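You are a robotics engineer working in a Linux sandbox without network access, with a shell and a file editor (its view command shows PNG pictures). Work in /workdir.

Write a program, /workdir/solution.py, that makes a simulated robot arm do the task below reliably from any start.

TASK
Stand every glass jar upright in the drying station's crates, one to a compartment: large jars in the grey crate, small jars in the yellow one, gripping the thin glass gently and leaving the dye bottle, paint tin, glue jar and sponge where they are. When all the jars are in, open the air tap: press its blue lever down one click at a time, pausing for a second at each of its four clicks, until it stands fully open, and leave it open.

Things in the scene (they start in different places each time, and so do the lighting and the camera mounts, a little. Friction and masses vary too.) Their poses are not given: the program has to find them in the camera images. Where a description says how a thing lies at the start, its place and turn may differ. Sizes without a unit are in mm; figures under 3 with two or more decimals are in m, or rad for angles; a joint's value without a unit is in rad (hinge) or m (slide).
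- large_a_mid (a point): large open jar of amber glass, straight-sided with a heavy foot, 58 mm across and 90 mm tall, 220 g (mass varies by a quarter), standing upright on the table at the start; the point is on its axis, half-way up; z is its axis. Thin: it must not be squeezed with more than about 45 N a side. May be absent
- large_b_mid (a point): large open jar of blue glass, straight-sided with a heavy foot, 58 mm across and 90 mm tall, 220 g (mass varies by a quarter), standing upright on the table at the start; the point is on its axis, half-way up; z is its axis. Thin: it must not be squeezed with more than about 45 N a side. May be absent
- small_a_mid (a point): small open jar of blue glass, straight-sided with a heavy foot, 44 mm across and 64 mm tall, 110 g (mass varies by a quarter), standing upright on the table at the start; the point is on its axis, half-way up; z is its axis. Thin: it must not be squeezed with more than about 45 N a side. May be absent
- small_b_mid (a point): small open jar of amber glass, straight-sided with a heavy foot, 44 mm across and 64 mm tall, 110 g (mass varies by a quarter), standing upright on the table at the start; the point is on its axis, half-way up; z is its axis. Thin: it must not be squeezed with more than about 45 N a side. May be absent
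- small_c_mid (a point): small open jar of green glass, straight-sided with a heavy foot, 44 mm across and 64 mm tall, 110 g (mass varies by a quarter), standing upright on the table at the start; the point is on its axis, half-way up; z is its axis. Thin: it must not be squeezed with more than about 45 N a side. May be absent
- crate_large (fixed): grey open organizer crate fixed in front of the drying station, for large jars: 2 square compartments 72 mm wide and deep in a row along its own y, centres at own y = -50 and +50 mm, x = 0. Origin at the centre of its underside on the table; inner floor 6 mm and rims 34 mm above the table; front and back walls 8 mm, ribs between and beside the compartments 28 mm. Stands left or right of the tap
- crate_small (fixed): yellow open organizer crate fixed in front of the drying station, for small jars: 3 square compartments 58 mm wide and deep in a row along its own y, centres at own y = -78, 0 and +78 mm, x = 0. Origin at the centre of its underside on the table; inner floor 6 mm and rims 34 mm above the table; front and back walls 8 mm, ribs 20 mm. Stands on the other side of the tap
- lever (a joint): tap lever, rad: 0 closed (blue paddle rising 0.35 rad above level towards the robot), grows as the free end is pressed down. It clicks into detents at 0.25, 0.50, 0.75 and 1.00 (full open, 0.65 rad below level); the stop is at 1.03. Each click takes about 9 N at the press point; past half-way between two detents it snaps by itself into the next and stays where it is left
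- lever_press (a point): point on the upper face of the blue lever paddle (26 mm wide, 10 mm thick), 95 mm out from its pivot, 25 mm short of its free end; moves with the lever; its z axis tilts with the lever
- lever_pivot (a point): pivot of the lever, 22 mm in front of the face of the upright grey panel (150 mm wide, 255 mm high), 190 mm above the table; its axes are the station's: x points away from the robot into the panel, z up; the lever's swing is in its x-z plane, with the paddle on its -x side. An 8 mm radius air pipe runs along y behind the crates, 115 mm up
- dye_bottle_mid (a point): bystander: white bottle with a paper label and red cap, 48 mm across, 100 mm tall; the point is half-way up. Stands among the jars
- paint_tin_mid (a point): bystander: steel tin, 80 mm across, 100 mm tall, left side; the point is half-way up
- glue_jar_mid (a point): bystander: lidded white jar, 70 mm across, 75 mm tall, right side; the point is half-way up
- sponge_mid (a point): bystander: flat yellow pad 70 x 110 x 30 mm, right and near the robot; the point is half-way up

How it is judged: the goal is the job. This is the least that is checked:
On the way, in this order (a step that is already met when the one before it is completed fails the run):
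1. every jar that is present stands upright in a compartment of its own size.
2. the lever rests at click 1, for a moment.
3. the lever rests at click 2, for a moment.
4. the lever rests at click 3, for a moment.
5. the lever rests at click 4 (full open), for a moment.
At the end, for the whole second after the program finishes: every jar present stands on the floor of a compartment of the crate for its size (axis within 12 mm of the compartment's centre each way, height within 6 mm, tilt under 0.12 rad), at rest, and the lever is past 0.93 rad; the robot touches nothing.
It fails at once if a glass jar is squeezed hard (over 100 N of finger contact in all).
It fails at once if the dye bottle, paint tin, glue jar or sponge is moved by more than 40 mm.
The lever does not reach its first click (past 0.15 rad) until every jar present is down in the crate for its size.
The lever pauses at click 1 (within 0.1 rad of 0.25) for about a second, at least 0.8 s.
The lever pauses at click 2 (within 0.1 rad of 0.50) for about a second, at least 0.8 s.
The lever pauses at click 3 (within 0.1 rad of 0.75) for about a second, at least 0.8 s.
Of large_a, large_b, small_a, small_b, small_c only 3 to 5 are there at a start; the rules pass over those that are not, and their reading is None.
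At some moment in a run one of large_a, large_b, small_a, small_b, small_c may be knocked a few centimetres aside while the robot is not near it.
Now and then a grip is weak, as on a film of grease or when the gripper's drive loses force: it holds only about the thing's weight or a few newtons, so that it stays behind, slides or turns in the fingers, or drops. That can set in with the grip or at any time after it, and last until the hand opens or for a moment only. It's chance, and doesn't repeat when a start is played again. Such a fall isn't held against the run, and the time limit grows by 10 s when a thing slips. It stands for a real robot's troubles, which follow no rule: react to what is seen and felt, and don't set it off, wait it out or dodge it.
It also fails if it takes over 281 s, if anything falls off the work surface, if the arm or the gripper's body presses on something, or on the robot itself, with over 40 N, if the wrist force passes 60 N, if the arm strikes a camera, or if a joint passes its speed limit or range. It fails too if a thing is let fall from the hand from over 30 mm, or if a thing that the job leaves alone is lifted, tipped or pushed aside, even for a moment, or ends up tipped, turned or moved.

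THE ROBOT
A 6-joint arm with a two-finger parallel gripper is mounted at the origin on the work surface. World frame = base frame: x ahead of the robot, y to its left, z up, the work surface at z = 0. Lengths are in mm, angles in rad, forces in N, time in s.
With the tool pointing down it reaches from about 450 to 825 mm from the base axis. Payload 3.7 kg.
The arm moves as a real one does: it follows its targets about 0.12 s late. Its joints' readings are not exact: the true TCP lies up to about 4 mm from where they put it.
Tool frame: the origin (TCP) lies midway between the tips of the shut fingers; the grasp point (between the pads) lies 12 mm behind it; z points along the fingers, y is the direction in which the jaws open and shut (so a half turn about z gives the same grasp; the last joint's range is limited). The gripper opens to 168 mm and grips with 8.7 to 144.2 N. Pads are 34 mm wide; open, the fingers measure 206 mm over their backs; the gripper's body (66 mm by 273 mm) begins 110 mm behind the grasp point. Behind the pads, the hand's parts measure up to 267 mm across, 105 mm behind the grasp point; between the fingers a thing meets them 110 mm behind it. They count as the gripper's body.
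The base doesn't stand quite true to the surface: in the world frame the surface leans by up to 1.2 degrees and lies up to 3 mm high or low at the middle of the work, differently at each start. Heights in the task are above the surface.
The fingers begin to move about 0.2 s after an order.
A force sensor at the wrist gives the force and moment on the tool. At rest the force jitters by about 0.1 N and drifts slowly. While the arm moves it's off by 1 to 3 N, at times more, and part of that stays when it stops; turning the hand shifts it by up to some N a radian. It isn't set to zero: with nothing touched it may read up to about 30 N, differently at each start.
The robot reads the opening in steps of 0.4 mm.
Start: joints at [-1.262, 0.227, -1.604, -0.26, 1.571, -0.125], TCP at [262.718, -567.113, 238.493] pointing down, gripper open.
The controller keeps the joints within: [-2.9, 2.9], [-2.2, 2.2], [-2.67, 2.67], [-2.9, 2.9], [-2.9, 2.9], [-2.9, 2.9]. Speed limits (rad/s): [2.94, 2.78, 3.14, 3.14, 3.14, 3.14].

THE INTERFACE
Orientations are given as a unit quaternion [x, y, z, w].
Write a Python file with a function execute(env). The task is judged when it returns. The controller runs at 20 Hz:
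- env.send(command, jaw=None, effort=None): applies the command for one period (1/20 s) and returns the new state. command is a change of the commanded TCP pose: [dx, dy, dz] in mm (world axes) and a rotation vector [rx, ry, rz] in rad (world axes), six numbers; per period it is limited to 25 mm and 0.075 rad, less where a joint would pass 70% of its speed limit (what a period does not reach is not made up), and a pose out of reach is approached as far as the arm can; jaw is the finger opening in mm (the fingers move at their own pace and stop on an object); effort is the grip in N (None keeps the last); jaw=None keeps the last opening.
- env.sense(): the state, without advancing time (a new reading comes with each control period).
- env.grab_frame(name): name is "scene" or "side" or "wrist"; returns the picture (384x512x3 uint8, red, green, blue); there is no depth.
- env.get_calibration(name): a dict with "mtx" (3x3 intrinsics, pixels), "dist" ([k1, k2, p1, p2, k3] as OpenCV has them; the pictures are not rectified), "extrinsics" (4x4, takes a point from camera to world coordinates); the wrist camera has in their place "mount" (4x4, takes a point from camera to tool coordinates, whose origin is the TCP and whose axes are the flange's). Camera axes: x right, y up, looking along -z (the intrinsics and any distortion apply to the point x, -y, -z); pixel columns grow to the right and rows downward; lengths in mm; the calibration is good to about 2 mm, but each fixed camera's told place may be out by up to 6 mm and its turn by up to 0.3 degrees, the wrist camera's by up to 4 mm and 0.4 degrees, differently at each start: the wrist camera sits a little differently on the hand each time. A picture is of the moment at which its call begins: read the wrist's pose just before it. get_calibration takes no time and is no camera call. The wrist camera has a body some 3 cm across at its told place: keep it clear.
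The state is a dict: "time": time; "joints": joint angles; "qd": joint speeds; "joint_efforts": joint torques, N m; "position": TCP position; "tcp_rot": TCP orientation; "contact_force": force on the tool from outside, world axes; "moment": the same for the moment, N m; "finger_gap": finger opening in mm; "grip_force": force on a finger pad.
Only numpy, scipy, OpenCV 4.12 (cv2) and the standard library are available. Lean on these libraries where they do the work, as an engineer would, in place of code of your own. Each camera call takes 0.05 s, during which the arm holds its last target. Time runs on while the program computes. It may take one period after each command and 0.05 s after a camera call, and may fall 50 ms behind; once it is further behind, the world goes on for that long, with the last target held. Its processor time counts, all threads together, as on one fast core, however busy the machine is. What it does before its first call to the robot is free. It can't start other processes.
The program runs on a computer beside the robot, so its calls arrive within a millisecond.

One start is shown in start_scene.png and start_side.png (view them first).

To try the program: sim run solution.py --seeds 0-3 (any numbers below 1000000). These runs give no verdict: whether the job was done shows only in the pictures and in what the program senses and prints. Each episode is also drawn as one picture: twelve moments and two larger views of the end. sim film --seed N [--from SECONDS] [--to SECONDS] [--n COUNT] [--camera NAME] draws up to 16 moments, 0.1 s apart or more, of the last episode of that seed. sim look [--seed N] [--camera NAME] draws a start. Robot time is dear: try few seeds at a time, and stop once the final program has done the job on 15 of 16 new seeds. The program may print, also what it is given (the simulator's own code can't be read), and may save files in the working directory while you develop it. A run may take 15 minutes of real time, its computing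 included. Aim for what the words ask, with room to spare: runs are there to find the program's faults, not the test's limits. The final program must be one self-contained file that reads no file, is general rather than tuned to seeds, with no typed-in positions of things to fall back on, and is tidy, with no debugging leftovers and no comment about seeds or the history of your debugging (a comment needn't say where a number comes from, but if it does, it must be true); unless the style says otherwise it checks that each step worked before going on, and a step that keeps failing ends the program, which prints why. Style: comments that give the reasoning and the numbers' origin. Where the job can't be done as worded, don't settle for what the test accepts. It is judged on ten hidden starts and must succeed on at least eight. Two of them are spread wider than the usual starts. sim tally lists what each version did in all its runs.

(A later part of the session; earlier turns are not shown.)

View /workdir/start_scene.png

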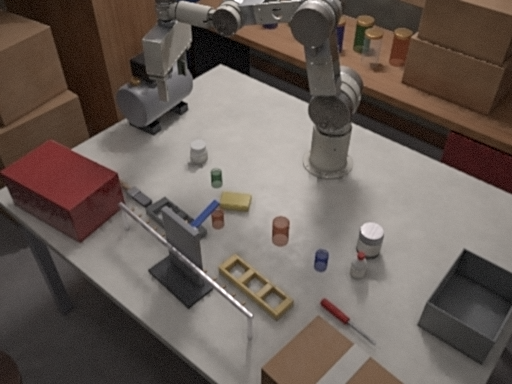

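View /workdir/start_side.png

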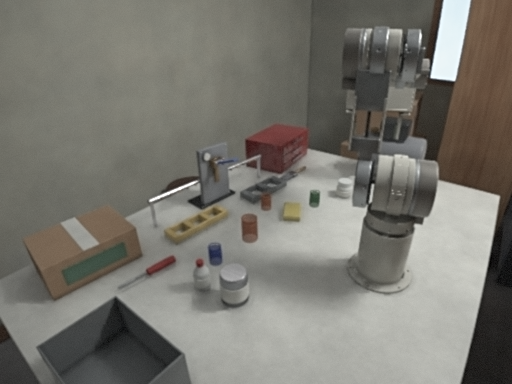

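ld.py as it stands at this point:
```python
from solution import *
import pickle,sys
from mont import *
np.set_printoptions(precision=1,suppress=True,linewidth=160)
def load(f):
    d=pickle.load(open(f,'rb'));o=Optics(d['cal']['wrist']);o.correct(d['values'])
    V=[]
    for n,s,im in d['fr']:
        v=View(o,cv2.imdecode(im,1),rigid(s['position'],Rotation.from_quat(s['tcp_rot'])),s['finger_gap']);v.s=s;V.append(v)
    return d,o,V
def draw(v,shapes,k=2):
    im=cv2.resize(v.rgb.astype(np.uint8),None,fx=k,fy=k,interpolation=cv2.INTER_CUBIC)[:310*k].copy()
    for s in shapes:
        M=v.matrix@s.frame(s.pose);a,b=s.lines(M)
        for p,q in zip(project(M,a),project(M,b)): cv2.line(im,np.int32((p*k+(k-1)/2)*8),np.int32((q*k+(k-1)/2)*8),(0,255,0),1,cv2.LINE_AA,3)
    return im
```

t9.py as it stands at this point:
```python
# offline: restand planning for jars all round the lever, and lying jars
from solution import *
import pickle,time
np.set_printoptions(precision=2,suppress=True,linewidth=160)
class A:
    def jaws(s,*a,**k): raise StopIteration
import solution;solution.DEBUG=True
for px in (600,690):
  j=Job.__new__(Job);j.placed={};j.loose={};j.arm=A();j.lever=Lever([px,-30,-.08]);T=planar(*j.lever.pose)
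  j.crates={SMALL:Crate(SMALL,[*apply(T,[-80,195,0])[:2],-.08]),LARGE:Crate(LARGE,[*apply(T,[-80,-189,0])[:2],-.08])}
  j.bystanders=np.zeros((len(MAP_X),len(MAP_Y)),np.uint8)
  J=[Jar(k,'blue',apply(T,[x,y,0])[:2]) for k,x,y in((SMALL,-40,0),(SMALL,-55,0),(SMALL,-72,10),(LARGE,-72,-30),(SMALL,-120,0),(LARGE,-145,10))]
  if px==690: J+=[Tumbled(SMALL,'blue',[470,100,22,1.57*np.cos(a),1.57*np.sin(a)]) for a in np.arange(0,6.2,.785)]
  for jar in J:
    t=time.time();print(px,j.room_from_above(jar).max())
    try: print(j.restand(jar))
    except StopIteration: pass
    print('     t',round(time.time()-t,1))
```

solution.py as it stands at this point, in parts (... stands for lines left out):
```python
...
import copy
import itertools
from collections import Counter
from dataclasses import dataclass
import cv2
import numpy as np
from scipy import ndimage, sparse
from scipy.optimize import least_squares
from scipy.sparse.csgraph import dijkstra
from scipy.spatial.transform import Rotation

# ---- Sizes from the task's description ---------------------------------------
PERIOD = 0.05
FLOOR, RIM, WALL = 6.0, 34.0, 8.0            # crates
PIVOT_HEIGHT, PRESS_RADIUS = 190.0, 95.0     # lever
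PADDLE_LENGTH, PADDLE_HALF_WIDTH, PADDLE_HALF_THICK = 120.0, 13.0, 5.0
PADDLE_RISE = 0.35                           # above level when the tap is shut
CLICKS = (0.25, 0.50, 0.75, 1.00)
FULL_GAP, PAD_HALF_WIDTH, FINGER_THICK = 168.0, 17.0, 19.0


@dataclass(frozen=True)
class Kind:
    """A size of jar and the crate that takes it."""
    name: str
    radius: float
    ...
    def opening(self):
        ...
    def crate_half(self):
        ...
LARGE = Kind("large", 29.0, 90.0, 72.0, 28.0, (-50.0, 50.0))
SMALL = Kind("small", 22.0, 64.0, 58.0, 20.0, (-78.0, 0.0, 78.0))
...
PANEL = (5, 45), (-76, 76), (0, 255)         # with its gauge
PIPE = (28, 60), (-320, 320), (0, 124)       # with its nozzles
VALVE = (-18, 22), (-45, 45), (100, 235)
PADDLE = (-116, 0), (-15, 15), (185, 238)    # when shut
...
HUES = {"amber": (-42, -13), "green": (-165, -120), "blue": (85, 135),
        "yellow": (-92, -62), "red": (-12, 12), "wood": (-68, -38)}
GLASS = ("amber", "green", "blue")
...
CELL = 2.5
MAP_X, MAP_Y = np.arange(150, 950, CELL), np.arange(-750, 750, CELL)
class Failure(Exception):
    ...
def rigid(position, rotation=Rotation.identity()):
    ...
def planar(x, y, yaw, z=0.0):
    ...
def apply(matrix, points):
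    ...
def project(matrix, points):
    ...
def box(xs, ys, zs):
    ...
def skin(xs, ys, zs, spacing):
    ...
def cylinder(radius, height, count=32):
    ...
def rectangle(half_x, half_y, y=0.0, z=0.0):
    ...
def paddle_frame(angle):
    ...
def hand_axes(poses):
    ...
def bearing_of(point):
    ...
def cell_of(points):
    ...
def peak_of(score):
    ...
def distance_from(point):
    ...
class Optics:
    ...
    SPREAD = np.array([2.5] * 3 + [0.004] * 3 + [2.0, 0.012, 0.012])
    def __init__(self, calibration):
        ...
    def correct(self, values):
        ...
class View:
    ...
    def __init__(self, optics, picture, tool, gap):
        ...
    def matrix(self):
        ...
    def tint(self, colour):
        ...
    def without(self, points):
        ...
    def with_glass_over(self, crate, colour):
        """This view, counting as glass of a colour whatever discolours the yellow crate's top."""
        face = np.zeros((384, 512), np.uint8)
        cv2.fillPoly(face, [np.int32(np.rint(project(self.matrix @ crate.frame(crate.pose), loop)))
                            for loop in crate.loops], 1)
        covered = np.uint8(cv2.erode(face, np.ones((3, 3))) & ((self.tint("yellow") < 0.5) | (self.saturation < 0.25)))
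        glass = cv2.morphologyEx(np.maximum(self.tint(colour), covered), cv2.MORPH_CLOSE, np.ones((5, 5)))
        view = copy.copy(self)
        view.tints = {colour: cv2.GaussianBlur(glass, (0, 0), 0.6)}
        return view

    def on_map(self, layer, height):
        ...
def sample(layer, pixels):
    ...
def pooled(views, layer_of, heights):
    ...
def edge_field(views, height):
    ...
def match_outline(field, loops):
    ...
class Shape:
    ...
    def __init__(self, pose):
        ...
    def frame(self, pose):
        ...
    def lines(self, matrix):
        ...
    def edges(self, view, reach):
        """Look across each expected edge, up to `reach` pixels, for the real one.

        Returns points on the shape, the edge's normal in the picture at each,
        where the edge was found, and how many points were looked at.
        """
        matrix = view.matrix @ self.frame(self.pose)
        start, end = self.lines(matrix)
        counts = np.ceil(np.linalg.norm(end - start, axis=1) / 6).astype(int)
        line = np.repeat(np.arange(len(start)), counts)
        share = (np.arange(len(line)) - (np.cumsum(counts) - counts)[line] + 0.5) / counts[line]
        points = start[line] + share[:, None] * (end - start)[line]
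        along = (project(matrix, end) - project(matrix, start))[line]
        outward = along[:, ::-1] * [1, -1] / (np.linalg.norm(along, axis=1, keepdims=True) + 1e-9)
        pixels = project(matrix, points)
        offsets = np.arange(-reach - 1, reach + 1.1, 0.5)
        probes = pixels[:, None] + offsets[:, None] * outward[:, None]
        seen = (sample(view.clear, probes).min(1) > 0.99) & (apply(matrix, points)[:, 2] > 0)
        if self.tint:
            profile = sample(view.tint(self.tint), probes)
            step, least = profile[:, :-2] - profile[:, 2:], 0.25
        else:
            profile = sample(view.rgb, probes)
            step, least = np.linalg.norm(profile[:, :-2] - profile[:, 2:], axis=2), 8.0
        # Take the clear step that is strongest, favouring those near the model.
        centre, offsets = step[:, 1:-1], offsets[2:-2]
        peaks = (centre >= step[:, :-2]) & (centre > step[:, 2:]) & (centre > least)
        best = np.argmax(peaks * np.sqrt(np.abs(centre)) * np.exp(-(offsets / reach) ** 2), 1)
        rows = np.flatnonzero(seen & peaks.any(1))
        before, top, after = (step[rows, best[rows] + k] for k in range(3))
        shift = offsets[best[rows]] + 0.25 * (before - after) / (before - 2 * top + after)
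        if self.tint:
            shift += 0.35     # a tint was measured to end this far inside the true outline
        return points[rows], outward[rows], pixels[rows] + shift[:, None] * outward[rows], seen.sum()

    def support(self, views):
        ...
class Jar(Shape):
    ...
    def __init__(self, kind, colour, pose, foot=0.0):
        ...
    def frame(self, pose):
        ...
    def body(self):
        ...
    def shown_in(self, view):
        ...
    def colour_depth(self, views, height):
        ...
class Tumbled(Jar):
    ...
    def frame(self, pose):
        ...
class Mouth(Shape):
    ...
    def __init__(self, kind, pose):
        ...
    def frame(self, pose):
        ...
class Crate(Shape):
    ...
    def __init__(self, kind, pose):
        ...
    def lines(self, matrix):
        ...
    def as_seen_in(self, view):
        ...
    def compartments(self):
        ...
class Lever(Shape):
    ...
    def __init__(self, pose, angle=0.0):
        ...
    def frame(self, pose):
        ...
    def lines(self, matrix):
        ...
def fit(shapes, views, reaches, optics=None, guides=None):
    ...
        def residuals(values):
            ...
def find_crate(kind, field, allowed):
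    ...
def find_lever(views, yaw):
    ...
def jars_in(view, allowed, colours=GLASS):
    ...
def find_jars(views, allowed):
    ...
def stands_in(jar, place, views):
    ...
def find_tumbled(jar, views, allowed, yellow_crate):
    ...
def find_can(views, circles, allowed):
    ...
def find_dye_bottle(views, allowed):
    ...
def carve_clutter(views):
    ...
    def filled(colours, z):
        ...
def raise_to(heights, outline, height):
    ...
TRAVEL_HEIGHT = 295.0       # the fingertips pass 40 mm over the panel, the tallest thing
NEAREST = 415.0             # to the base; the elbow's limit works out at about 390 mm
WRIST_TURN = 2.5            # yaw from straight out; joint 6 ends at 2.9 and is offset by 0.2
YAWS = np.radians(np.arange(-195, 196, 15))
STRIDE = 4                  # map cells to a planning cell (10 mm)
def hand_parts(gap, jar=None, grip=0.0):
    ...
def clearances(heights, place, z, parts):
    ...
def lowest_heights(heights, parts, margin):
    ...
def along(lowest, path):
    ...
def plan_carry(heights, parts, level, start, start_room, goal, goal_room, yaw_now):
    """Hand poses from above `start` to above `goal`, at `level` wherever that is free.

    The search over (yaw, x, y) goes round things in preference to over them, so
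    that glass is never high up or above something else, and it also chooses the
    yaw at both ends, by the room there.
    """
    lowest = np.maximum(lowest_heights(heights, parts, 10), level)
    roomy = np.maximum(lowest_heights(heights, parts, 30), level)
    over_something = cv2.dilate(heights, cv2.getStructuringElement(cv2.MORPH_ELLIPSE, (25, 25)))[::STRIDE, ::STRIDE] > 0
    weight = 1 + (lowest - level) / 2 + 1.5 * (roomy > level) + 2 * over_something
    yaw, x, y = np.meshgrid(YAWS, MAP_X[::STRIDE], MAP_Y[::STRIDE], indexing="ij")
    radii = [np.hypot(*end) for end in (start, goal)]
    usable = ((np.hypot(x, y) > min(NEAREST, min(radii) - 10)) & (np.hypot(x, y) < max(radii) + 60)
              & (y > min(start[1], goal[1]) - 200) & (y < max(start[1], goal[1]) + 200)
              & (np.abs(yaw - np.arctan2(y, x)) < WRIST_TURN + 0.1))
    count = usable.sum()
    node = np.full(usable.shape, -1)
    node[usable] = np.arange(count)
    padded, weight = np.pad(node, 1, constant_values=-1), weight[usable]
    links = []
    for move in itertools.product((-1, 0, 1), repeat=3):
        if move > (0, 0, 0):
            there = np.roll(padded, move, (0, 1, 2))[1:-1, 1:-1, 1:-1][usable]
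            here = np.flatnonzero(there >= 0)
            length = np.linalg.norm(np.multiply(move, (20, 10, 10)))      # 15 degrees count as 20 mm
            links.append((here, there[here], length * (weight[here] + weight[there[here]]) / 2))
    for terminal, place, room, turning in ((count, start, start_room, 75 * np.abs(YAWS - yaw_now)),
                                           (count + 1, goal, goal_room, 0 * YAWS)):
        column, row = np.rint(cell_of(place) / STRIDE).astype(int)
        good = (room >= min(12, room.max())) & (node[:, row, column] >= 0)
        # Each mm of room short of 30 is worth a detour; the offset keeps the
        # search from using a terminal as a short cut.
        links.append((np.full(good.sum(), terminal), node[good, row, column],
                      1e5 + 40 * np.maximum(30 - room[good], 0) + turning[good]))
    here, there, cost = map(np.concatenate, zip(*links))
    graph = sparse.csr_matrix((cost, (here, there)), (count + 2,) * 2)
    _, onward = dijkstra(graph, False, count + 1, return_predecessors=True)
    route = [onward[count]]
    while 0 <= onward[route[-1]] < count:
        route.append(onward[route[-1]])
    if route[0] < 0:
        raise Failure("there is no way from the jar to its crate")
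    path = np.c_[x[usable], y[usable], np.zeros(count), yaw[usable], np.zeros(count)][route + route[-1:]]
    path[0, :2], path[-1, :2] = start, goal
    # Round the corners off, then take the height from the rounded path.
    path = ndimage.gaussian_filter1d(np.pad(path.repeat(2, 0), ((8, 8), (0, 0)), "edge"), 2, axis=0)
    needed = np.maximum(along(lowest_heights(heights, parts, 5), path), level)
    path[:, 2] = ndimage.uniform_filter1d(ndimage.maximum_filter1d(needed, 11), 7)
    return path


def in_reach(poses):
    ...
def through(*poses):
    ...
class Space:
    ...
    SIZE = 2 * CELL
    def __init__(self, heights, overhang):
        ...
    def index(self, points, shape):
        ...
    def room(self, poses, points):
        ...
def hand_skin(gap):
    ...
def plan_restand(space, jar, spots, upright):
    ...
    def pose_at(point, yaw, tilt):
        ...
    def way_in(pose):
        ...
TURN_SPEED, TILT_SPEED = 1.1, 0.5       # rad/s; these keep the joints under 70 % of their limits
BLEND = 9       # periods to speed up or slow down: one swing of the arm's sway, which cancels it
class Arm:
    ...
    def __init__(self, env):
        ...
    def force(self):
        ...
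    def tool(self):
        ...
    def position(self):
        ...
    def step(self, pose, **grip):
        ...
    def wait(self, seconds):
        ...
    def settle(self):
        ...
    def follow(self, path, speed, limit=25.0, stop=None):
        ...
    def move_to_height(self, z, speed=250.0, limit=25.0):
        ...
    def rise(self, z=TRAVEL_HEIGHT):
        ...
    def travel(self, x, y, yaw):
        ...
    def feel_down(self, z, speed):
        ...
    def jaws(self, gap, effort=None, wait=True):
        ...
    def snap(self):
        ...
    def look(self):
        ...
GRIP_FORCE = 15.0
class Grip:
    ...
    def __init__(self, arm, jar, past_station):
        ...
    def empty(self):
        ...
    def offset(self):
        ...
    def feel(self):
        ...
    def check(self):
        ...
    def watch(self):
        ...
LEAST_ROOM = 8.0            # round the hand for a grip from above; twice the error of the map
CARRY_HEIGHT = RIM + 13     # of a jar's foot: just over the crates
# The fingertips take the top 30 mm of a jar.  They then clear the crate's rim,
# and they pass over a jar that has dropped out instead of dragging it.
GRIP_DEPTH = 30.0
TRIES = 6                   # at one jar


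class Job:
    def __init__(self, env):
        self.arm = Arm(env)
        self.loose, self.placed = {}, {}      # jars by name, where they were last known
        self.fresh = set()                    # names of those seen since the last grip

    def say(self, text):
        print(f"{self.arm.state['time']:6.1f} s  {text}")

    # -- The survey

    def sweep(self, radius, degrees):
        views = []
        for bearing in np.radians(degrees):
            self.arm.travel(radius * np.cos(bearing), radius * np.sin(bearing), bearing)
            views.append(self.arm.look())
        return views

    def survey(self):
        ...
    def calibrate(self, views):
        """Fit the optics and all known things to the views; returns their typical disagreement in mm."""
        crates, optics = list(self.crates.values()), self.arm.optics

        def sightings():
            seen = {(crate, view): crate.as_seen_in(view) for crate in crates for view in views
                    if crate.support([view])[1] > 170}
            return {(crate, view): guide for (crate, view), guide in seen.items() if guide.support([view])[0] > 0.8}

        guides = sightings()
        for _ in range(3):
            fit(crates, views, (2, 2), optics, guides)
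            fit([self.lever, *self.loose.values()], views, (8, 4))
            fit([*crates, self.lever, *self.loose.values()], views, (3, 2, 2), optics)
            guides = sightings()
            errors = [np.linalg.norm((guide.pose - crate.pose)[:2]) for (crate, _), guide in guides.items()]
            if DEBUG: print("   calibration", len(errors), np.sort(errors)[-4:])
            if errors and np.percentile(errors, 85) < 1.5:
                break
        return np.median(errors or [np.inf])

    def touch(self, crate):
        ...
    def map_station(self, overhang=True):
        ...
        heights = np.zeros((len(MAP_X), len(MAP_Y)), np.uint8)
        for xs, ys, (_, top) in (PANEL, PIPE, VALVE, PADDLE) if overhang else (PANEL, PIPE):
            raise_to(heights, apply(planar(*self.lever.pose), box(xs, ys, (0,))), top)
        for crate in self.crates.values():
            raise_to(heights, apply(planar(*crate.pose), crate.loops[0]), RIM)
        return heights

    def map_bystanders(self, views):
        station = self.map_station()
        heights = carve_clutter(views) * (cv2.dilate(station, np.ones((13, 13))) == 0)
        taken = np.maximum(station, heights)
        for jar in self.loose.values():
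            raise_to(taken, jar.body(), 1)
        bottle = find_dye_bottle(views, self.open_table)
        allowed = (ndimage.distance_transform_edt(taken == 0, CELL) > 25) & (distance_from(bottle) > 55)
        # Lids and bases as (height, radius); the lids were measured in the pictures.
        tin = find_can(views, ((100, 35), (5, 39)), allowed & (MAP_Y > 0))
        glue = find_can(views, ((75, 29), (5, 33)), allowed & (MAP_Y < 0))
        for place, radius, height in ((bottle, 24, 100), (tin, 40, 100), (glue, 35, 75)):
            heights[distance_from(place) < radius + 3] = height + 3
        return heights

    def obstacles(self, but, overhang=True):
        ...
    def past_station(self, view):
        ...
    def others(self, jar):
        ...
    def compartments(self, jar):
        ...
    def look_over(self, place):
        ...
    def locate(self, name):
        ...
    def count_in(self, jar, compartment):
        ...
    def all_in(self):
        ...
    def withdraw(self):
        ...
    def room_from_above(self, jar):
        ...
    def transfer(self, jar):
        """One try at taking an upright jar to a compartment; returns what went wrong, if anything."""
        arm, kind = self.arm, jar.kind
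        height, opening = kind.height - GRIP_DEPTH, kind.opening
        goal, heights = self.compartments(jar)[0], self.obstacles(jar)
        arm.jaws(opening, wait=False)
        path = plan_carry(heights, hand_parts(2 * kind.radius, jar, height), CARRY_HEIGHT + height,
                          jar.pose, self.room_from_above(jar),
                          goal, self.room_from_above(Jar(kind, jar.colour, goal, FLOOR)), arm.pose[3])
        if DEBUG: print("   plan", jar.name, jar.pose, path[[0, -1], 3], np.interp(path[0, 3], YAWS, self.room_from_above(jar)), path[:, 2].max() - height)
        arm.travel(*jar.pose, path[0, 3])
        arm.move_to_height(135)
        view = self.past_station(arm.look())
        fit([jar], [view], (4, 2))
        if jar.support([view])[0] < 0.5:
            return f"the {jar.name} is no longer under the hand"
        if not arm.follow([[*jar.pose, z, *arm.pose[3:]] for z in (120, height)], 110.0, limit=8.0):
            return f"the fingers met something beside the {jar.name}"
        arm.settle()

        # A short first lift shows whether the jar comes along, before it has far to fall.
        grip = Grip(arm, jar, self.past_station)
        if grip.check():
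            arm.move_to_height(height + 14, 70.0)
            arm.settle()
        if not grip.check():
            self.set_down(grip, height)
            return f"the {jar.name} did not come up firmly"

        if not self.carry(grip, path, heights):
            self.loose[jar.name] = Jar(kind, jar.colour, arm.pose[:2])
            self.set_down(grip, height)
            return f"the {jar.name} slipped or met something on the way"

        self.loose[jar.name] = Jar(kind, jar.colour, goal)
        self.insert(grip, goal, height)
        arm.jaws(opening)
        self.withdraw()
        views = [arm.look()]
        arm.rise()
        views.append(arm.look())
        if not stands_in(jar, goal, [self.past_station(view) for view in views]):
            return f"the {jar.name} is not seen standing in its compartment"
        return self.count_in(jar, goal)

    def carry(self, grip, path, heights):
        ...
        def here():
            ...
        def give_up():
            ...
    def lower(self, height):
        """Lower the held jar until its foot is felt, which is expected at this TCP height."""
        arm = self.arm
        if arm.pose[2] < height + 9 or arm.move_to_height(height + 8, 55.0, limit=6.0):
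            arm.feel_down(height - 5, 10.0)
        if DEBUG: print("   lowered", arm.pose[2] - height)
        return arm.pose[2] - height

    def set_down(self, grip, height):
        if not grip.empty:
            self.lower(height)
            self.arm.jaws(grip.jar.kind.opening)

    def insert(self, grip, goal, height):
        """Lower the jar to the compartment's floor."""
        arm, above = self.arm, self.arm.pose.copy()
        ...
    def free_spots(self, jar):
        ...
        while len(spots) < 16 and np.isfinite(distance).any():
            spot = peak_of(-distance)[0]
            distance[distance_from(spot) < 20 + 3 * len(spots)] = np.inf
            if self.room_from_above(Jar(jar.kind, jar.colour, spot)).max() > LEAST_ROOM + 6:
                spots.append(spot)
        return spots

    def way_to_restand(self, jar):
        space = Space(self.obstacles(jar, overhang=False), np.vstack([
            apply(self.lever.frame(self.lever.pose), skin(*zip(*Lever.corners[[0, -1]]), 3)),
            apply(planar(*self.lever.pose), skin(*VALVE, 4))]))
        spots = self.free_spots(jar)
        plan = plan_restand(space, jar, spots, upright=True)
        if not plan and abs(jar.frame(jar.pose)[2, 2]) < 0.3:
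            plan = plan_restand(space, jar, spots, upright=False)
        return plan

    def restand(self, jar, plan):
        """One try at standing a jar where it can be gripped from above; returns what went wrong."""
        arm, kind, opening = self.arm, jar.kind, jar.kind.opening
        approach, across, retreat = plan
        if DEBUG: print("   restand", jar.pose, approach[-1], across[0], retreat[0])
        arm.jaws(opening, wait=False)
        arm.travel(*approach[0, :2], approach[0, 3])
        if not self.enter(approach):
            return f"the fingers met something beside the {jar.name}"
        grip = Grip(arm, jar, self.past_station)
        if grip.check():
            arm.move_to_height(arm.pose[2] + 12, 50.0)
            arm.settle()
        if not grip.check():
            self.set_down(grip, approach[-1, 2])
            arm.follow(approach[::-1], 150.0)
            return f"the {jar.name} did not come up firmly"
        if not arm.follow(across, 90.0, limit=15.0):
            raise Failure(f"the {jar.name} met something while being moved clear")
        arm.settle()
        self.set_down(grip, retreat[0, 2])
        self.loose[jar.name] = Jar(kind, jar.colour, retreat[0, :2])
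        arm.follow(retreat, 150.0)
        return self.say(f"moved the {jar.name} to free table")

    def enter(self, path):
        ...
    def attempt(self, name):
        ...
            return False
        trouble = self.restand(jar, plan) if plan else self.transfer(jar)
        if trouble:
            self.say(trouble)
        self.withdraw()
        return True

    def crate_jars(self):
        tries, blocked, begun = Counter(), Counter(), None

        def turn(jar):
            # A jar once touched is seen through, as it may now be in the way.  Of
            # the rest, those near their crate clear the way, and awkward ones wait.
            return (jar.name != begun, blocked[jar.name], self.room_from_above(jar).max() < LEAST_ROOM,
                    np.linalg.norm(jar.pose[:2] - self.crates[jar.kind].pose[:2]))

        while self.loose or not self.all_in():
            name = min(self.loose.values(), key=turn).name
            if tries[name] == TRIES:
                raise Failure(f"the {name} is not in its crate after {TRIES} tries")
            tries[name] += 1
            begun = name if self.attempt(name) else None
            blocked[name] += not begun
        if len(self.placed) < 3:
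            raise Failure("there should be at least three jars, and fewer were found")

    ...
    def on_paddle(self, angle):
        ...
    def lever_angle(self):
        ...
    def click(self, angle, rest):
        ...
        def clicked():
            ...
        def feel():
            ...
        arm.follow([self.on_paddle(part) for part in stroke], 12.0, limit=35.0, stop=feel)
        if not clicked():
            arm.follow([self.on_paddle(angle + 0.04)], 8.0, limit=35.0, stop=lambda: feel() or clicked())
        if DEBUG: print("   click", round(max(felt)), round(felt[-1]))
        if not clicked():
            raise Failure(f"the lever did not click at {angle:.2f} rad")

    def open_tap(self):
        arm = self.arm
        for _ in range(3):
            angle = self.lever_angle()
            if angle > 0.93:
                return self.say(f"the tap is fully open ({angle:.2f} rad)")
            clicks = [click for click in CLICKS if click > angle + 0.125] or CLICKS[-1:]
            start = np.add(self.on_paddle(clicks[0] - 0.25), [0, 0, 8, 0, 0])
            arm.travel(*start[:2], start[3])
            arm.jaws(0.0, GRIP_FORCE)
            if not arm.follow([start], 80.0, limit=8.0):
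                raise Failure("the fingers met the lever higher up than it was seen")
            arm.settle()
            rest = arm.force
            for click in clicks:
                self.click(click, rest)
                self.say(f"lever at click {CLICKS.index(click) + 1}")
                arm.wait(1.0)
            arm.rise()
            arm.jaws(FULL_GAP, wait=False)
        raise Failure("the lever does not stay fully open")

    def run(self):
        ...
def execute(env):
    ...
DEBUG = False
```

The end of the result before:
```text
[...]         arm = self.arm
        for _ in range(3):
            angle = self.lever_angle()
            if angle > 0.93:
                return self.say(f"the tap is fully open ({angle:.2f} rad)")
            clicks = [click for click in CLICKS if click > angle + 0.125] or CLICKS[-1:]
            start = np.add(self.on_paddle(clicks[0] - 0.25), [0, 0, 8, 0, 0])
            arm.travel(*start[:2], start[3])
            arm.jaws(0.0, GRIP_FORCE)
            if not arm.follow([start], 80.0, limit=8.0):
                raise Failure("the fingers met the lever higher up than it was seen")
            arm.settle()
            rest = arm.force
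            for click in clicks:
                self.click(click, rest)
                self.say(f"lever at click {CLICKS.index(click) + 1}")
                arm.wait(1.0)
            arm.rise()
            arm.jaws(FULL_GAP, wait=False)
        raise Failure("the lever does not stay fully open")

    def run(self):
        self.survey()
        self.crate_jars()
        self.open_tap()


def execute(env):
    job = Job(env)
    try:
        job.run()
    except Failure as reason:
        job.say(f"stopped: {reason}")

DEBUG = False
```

```bash
cd /workdir && cat mont.py; cat > t16.py <<'E'
from ld import *
import time,solution
solution.DEBUG=True
f=sys.argv[1]
d=pickle.load(open(f,'rb'));o=Optics(d['cal']['wrist'])
def mk(fr):
    n,s,im=fr;v=View(o,cv2.imdecode(im,1),rigid(s['position'],Rotation.from_quat(s['tcp_rot'])),s['finger_gap']);v.s=s;return v
V=[mk(x) for x in d['fr'][:17]];W=[mk(x) for x in d['fr'][-13:] if x[1]['finger_gap']>160]
t=time.time()
class A:
    optics=o;it=iter(V)
    def travel(s,*a):pass
    move_to_height=travel
    def look(s): return next(s.it)
    state={'time':0}
j=Job.__new__(Job);j.arm=A();j.placed={};j.loose={};j.touch=lambda c:0;j.say=lambda s:0
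j.survey();print(f,'cpu',round(time.time()-t,1))
im=np.dstack([pooled(V[6:13],lambda v:v.rgb[...,c].copy(),[70])[0] for c in range(3)]).astype(np.uint8)
for th,col in((1,(0,255,255)),(70,(255,0,0))):
    cv2.drawContours(im,cv2.findContours(np.uint8(j.bystanders>=th),cv2.RETR_LIST,1)[0],-1,col,1)
np.save('/tmp/ov_'+f[5:-4]+'.npy',cv2.putText(im[::-1,::-1][70:310,50:550].copy(),f[5:],(5,15),0,.5,(255,255,0)))
E
rm -f /tmp/ov_* m.png; for f in $(ls -t data/r*.pkl | head -12); do OMP_NUM_THREADS=1 python t16.py $f 2>&1 | tail -8; done
python -c "
from mont import *
import numpy as np,glob
mont([np.load(f) for f in sorted(glob.glob('/tmp/ov_*'))],3)"; ls -la m.png
```

```text
import cv2,numpy as np
def mont(ims,c,fn='m.png'):
    ims=list(ims)
    while len(ims)%c: ims.append(np.zeros_like(ims[0]))
    cv2.imwrite(fn,np.vstack([np.hstack(ims[i:i+c]) for i in range(0,len(ims),c)])[:,:,::-1])
   calibration 7 [0.4 0.4 7.7 7.9]
   calibration 6 [0.3 0.3 0.4 0.4]
   calibration 9 [0.4 0.5 0.6 1.2]
data/r7213.pkl cpu 4.6
   calibration 4 [7.5 7.5 7.7 7.7]
   calibration 8 [0.3 0.4 4.2 4.4]
   calibration 8 [0.3 0.4 0.4 0.4]
   calibration 10 [0.5 0.5 0.6 1.3]
data/r9022.pkl cpu 5.3
   calibration 10 [0.3 0.4 0.4 0.4]
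   calibration 14 [0.5 0.5 0.5 0.6]
data/r8186.pkl cpu 4.4
   calibration 8 [7.3 7.4 7.5 7.6]
   calibration 8 [0.2 0.3 0.3 0.4]
   calibration 12 [0.5 0.5 0.5 0.7]
data/r9013.pkl cpu 4.4
   calibration 7 [0.3 0.4 0.5 0.5]
   calibration 10 [0.4 0.5 0.5 6.7]
data/r7064.pkl cpu 4.3
   calibration 8 [ 0.4  0.5  0.7 18.3]
   calibration 12 [ 0.6  0.6  0.7 17.6]
data/r1216.pkl cpu 4.8
   calibration 6 [5.7 6.7 7.1 7.2]
   calibration 5 [0.1 0.1 0.1 0.2]
   calibration 9 [0.4 0.5 0.5 0.5]
data/r5206.pkl cpu 5.0
   calibration 10 [2.6 3.2 5.6 7.6]
   calibration 10 [0.2 0.3 0.3 5.9]
   calibration 13 [0.5 0.7 0.8 5.5]
data/r7782.pkl cpu 5.0
   calibration 9 [7.8 7.8 7.9 8. ]
   calibration 9 [0.3 0.3 0.3 0.4]
   calibration 12 [0.4 0.5 0.6 0.7]
data/r430.pkl cpu 4.8
   calibration 9 [0.2 0.3 0.3 0.4]
   calibration 13 [0.5 0.5 0.6 0.8]
data/r59.pkl cpu 4.3
   calibration 9 [0.5 0.7 0.7 1.1]
   calibration 12 [0.6 0.7 0.8 1.1]
data/r5623.pkl cpu 4.3
   calibration 6 [0.8 0.8 1.3 1.9]
   calibration 8 [0.3 0.4 0.6 0.7]
data/r6830.pkl cpu 4.4
-rw-r--r-- 1 agent agent 1588828 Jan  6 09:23 m.png
```

View /workdir/m.png

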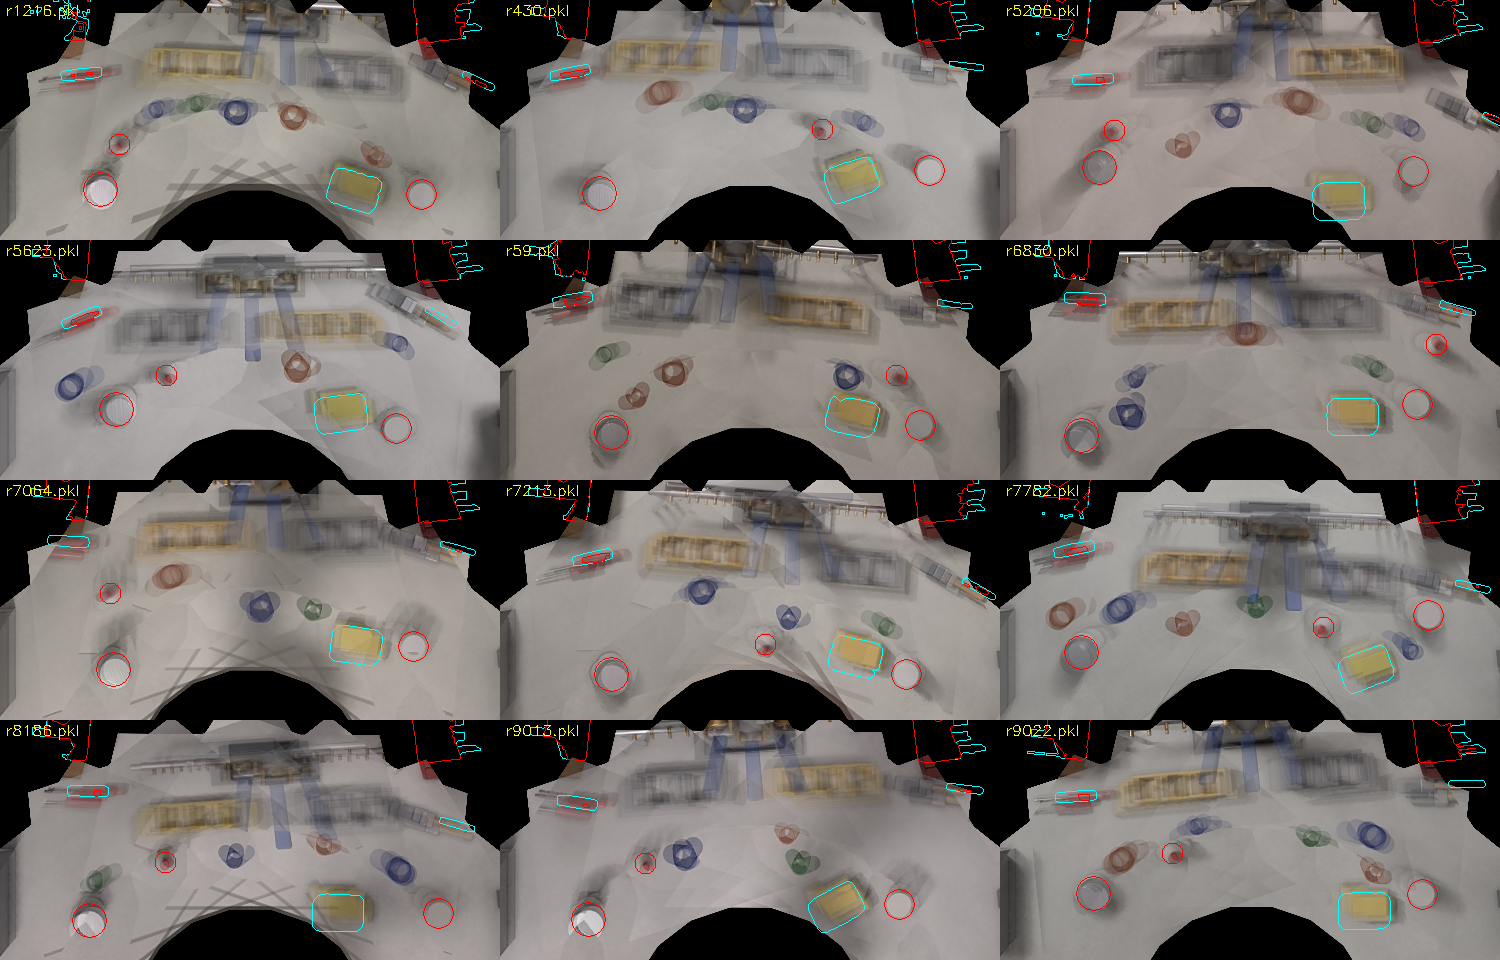

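```bash
cd /workdir && cp solution.py solution_debug.py && python - <<'E'
s=open('solution.py').read()
s='\n'.join(l for l in s.split('\n') if 'DEBUG' not in l).rstrip()+'\n'
def r(a,b):
    global s
    assert s.count(a)==1,(s.count(a),a)
    s=s.replace(a,b)
r("# ---- Sizes from the task's description ---------------------------------------\nPERIOD = 0.05\n",
  "# ---- Figures from the task's description -------------------------------------\nPERIOD = 0.05                                # controller\n")
r("FULL_GAP, PAD_HALF_WIDTH, FINGER_THICK = 168.0, 17.0, 19.0\n","FULL_GAP, PAD_HALF_WIDTH, FINGER_THICK = 168.0, 17.0, 19.0      # gripper\n")
r("""        along = (project(matrix, end) - project(matrix, start))[line]
        outward = along[:, ::-1] * [1, -1] / (np.linalg.norm(along, axis=1, keepdims=True) + 1e-9)""",
"""        run = (project(matrix, end) - project(matrix, start))[line]
        outward = run[:, ::-1] * [1, -1] / (np.linalg.norm(run, axis=1, keepdims=True) + 1e-9)""")
r("""        covered = np.uint8(cv2.erode(face, np.ones((3, 3))) & ((self.tint("yellow") < 0.5) | (self.saturation < 0.25)))
""","""        discoloured = (self.tint("yellow") < 0.5) | (self.saturation < 0.25)
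        covered = np.uint8(cv2.erode(face, np.ones((3, 3))) & discoloured)
""")
r("""    over_something = cv2.dilate(heights, cv2.getStructuringElement(cv2.MORPH_ELLIPSE, (25, 25)))[::STRIDE, ::STRIDE] > 0
""","""    footprint = cv2.getStructuringElement(cv2.MORPH_ELLIPSE, (25, 25))      # of a large jar
    over_something = cv2.dilate(heights, footprint)[::STRIDE, ::STRIDE] > 0
""")
r("""        return self.count_in(jar, goal)
""","""        self.count_in(jar, goal)
        return None
""")
r("""        return self.say(f"moved the {jar.name} to free table")
""","""        self.say(f"moved the {jar.name} to free table")
        return None
""")
r("""                return self.say(f"the tap is fully open ({angle:.2f} rad)")
""","""                self.say(f"the tap is fully open ({angle:.2f} rad)")
                return
""")
r("""        guides = sightings()
        for _ in range(3):
""","""        # A view can be matched one wall's width out at first, so the crates are
        # sought again in each view until nearly all agree with the common fit.
        guides = sightings()
        for _ in range(4):
""")
r('''        """Lower the held jar until its foot is felt, which is expected at this TCP height."""''',
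'''        """Lower the held jar until its foot is felt, which is expected at this TCP height.

        Returns how much higher than that the hand stopped.
        """''')
r('''    def set_down(self, grip, height):
''','''    def set_down(self, grip, height):
        """Let go of the jar, if it is still held, but only once it rests on something."""
''')
r('''    def way_to_restand(self, jar):
''','''    def way_to_restand(self, jar):
        """A plan for restand(), or None; here the hand may reach in under the lever."""
''')
r('''    def map_bystanders(self, views):
''','''    def map_bystanders(self, views):
        """The height map of all that is to be left alone, with 3 mm to spare on the round things."""
''')
r('''    def sweep(self, radius, degrees):
''','''    def sweep(self, radius, degrees):
        """Views from travel height, along an arc about the base."""
''')
r('''    def crate_jars(self):
''','''    def crate_jars(self):
        """Work on the loose jars until a look round shows every jar in its compartment."""
''')
r('''    def open_tap(self):
        arm = self.arm
''','''    def open_tap(self):
        """Press the lever through its remaining clicks, until it is seen to stay fully open."""
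        arm = self.arm
''')
r("""            if angle > 0.93:
""","""            if angle > 0.93:      # the task's mark for fully open
""")
r("""                arm.wait(1.0)
""","""                arm.wait(1.0)     # the pause that the task asks for
""")
r('''class Job:
    def __init__''','''class Job:
    """The task itself: what is known of the scene, and the steps in order."""

    def __init__''')
r("""        self.fresh = set()                    # names of those seen since the last grip
""","""        self.fresh = set()                    # names of those seen since the last grip
        self.crates = self.lever = self.open_table = self.bystanders = None      # from the survey
""")
open('solution.py','w').write(s)
E
grep -n -i "debug\|seed" solution.py; awk 'length>116{print FILENAME": "FNR": "length}' solution.py; python -m pyflakes solution.py 2>&1 | head; python -c "import solution"; sim tally | tail -30
```

```text
solution.py: 819: 117
solution.py: 850: 117
version 1, probe.py: 1 runs, on seeds 0; peak wrist force 0 N, highest fall 0 mm, largest shift of a thing to be left alone 0 mm
version 2, survey.py: 2 runs, on seeds 0-1; peak wrist force 4 N, highest fall 0 mm, largest shift of a thing to be left alone 0 mm
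version 3, survey.py: 4 runs, on seeds 1-2,6,8; peak wrist force 4 N, highest fall 0 mm, largest shift of a thing to be left alone 0 mm
version 4, dev.py: 1 runs, on seeds 0; peak wrist force 46 N, highest fall 0 mm, largest shift of a thing to be left alone 1 mm
version 5, tilt.py: 1 runs, on seeds 0; peak wrist force 2 N, highest fall 0 mm, largest shift of a thing to be left alone 0 mm
version 6, dev.py: 2 runs, on seeds 0,2; peak wrist force 36 N, highest fall 0 mm, largest shift of a thing to be left alone 2 mm
version 7, dev.py: 18 runs, on seeds 1-2,13-16,21,27,30,33,38,42-47; peak wrist force 32 N, highest fall 0 mm, largest shift of a thing to be left alone 0 mm
version 8, dev2.py: 2 runs, on seeds 3,5; peak wrist force 20 N, highest fall 2 mm, largest shift of a thing to be left alone 0 mm
version 9, dev2.py: 2 runs, on seeds 3,5; peak wrist force 36 N, highest fall 19 mm, largest shift of a thing to be left alone 13 mm
The program as it stands hasn't run.
```

```bash
cd /workdir && sed -i 's/# names of those seen since the last grip/# names of those seen during the current attempt/' solution.py && cat dev2.py; ls -t pics | head -12; sim run solution.py --seeds 100-103
```

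```text
import sys,pickle,traceback,time
sys.path.insert(0,'/workdir')
import numpy as np,cv2
import solution as S
S.DEBUG=True
np.set_printoptions(precision=2,suppress=True,linewidth=160)
class Rec:
    def __init__(s,e): s.e=e;s.fr=[];s.log=[]
    def send(s,*a,**k):
        r=s.e.send(*a,**k);s.log.append(r);return r
    def sense(s): return s.e.sense()
    def get_calibration(s,n): return s.e.get_calibration(n)
    def grab_frame(s,n):
        st=s.e.sense();im=s.e.grab_frame(n);s.fr.append((n,st,im));return im
def execute(env):
    r=Rec(env);job=S.Job(r)
    try: job.survey();stage(job);job.crate_jars()
    except S.Failure as f: job.say(f'stopped: {f}')
    except Exception: print(traceback.format_exc())
    name=f"/workdir/data/r{int(abs(env.get_calibration('scene')['extrinsics'][0,3])*100)%10000}.pkl"
    print(name,(job.arm.optics.values*[1,1,1,1e3,1e3,1e3,1,1e3,1e3]),job.arm.height_error)
    pickle.dump(dict(cal={n:env.get_calibration(n) for n in('wrist','scene','side')},fr=[(n,s,cv2.imencode('.png',im) [1] if s['finger_gap']>62 else cv2.imencode('.jpg',im,[1,95])[1]) for n,s,im in r.fr],log=r.log,values=job.arm.optics.values,he=job.arm.height_error,fixed=getattr(job,'bystanders',None),lever=job.lever.pose,crates={k.name:c.pose for k,c in job.crates.items()}),open(name,'wb'))

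def stage(job):
    arm=job.arm;best=None
    for jar in job.loose.values():
        D=S.ndimage.distance_transform_edt(job.obstacles(jar)==0,S.CELL)
        for a in np.arange(-1.5,1.6,.5):
          for sg in (1,-1):
            u=sg*np.array([np.cos(a),np.sin(a)]);pts=jar.pose+np.outer(np.arange(-60,130,10),u)
            c=D[tuple(S.cell_of(pts).T[::-1])].min()
            if np.hypot(*pts.T).min()>420 and abs(jar.pose[1])>120 and (best is None or c>best[0]): best=(c,jar,a,u)
    c,jar,a,u=best;jar=job.locate(jar.name);print('tip',jar.name,jar.pose,u,c)
    b=S.bearing_of(jar.pose);yaw=b+1.57*np.sign(-jar.pose[1])*-1;k=jar.kind;op=2*k.radius+22
    arm.travel(*jar.pose,yaw);arm.jaws(op);P=lambda z,t,y=yaw:[[*jar.pose,z,y,t]]
    arm.follow(P(295,.7),100.);arm.follow(P(k.height*.6,.7),120.);arm.jaws(0.);arm.follow(P(140,.7),100.);arm.follow(P(140,.7-1.57,yaw+TW),100.)
    arm.move_to_height(k.radius+12,80.);arm.feel_down(k.radius-8,10.);arm.jaws(op+20);job.withdraw()
    other=min((j for j in job.loose.values() if j is not jar),key=lambda j:-job.room_from_above(j).max())
    other=job.locate(other.name);ins=job.insert
    def bad(grip,goal,height):
        arm.follow([[*(goal+[0,OFF*np.sign(-goal[1])]),*arm.pose[2:]]],60.);job.lower(S.RIM+height)
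    job.insert=bad;print(job.transfer(other));job.insert=ins
    for n in list(job.loose):
        if n not in (jar.name,other.name): job.placed[n]=job.loose.pop(n)
    job.all_in=lambda:True
OFF=13;TW=0.0
film_33_47.png
film_33_46.png
film_33_45.png
film_33_44.png
film_33_43.png
film_28_38.png
film_28_33.png
film_28_30.png
film_28_27.png
film_28_21.png
film_28_16.png
film_22_5.png
seed 100: ran (155.48 s, 7.13 s of it while the program computed)
  peaks (forces smoothed over 0.04 s; joint_speed as a share of its limit): {'wrist_N': 28.01, 'joint_speed': 0.4}
  printed:
      42.5 s  found: small green jar, small amber jar, large blue jar, small blue jar
      61.2 s  the small green jar stands in its crate
      78.8 s  the large blue jar stands in its crate
      97.9 s  the small blue jar stands in its crate
     120.5 s  the small amber jar stands in its crate
     140.3 s  lever at click 1
     143.6 s  lever at click 2
     146.6 s  lever at click 3
     149.6 s  lever at click 4
     154.1 s  the tap is fully open (1.00 rad)
seed 101: stopped at 68.33 s: the force at the wrist passed 60 N (68.33 s, 5.57 s of it while the program computed)
  peaks (forces smoothed over 0.04 s; joint_speed as a share of its limit): {'wrist_N': 61.08, 'joint_speed': 0.38}
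  printed:
      41.4 s  found: small amber jar, large blue jar, small blue jar
      43.6 s  the large blue jar is 42 mm from where it was
      59.5 s  the small blue jar stands in its crate
seed 102: ran (205.14 s, 7.09 s of it while the program computed)
  peaks (forces smoothed over 0.04 s; joint_speed as a share of its limit): {'wrist_N': 27.68, 'joint_speed': 0.4}
  printed:
      41.4 s  found: small blue jar, small green jar, large amber jar, large blue jar, small amber jar
      65.6 s  the large amber jar stands in its crate
      79.8 s  the small amber jar did not come up firmly
     104.1 s  the small amber jar stands in its crate
     126.3 s  the small green jar stands in its crate
     147.2 s  the large blue jar stands in its crate
     170.3 s  the small blue jar stands in its crate
     189.9 s  lever at click 1
     193.3 s  lever at click 2
     196.3 s  lever at click 3
     199.3 s  lever at click 4
     203.8 s  the tap is fully open (1.00 rad)
seed 103: ran (169.18 s, 7.18 s of it while the program computed)
  peaks (forces smoothed over 0.04 s; joint_speed as a share of its limit): {'wrist_N': 27.66, 'joint_speed': 0.4}
  printed:
      42.0 s  found: small green jar, small blue jar, small amber jar, large amber jar, large blue jar
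      44.1 s  the small amber jar is 38 mm from where it was
      59.1 s  the large amber jar stands in its crate
      76.5 s  the large blue jar stands in its crate
      95.9 s  the small green jar stands in its crate
     114.3 s  the small blue jar stands in its crate
     134.6 s  the small amber jar stands in its crate
     154.0 s  lever at click 1
     157.3 s  lever at click 2
     160.3 s  lever at click 3
     163.3 s  lever at click 4
     167.8 s  the tap is fully open (1.01 rad)
seed 100 drawn, picture: /workdir/pics/film_37_100.png
seed 101 drawn, picture: /workdir/pics/film_37_101.png
seed 102 drawn, picture: /workdir/pics/film_37_102.png
seed 103 drawn, picture: /workdir/pics/film_37_103.png
4 run
```

```bash
cd /workdir && sim film --seed 101 --from 62 --to 68.3 --n 12; sim film --seed 101 --from 66.8 --to 68.3 --n 12 --camera wrist; sim film --seed 101 --from 66.8 --to 68.3 --n 6 --camera side
```

View /workdir/pics/film_37_101.png

```text
picture: /workdir/pics/part_0_101.png
picture: /workdir/pics/part_1_101.png
picture: /workdir/pics/part_2_101.png
```

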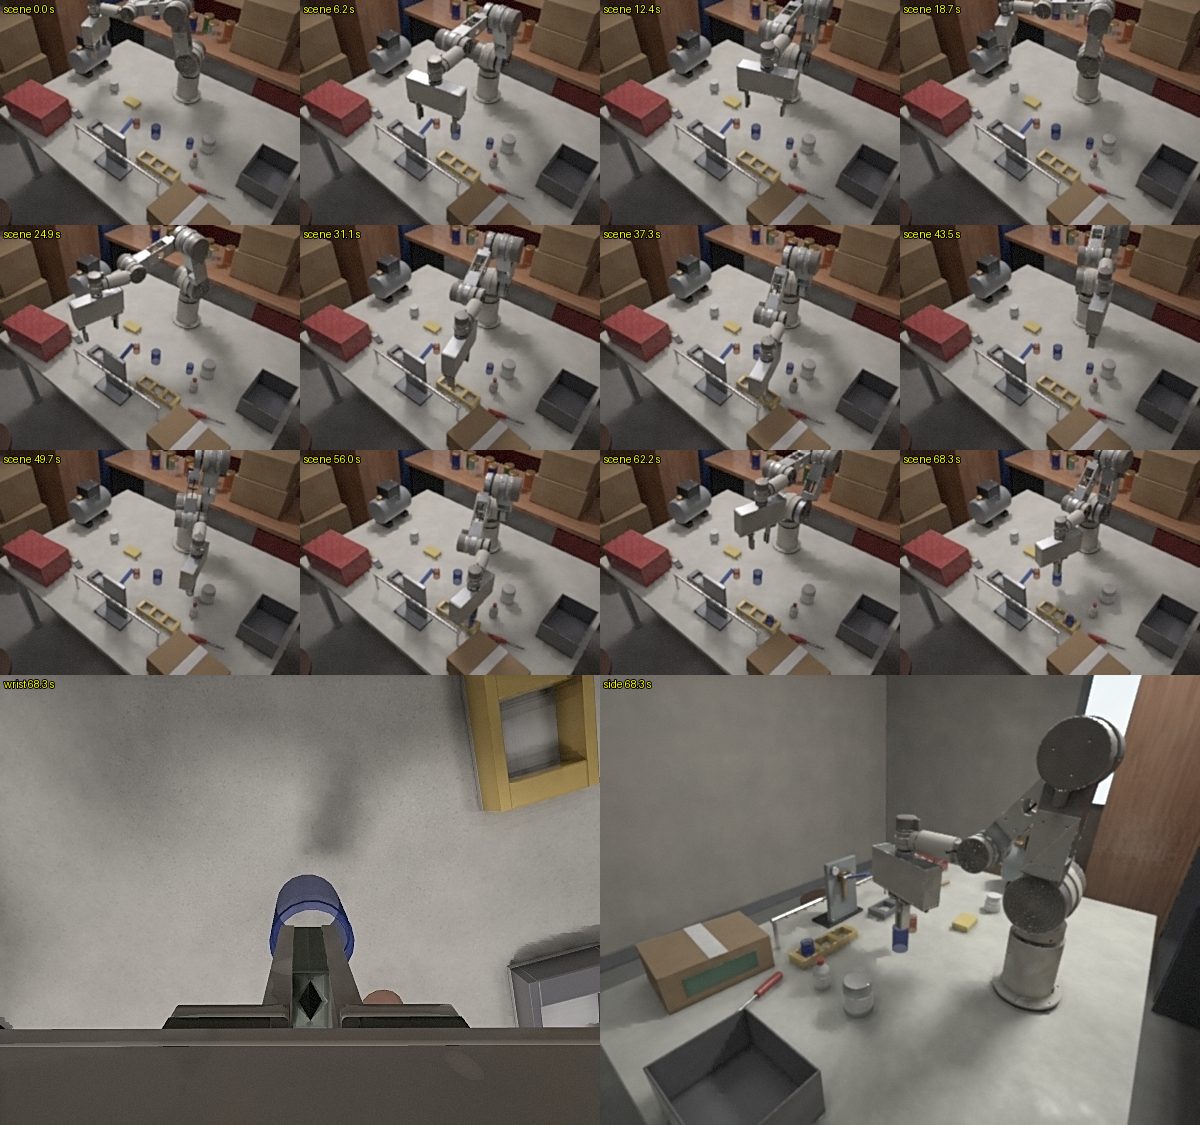

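View /workdir/pics/part_0_101.png

View /workdir/pics/part_1_101.png

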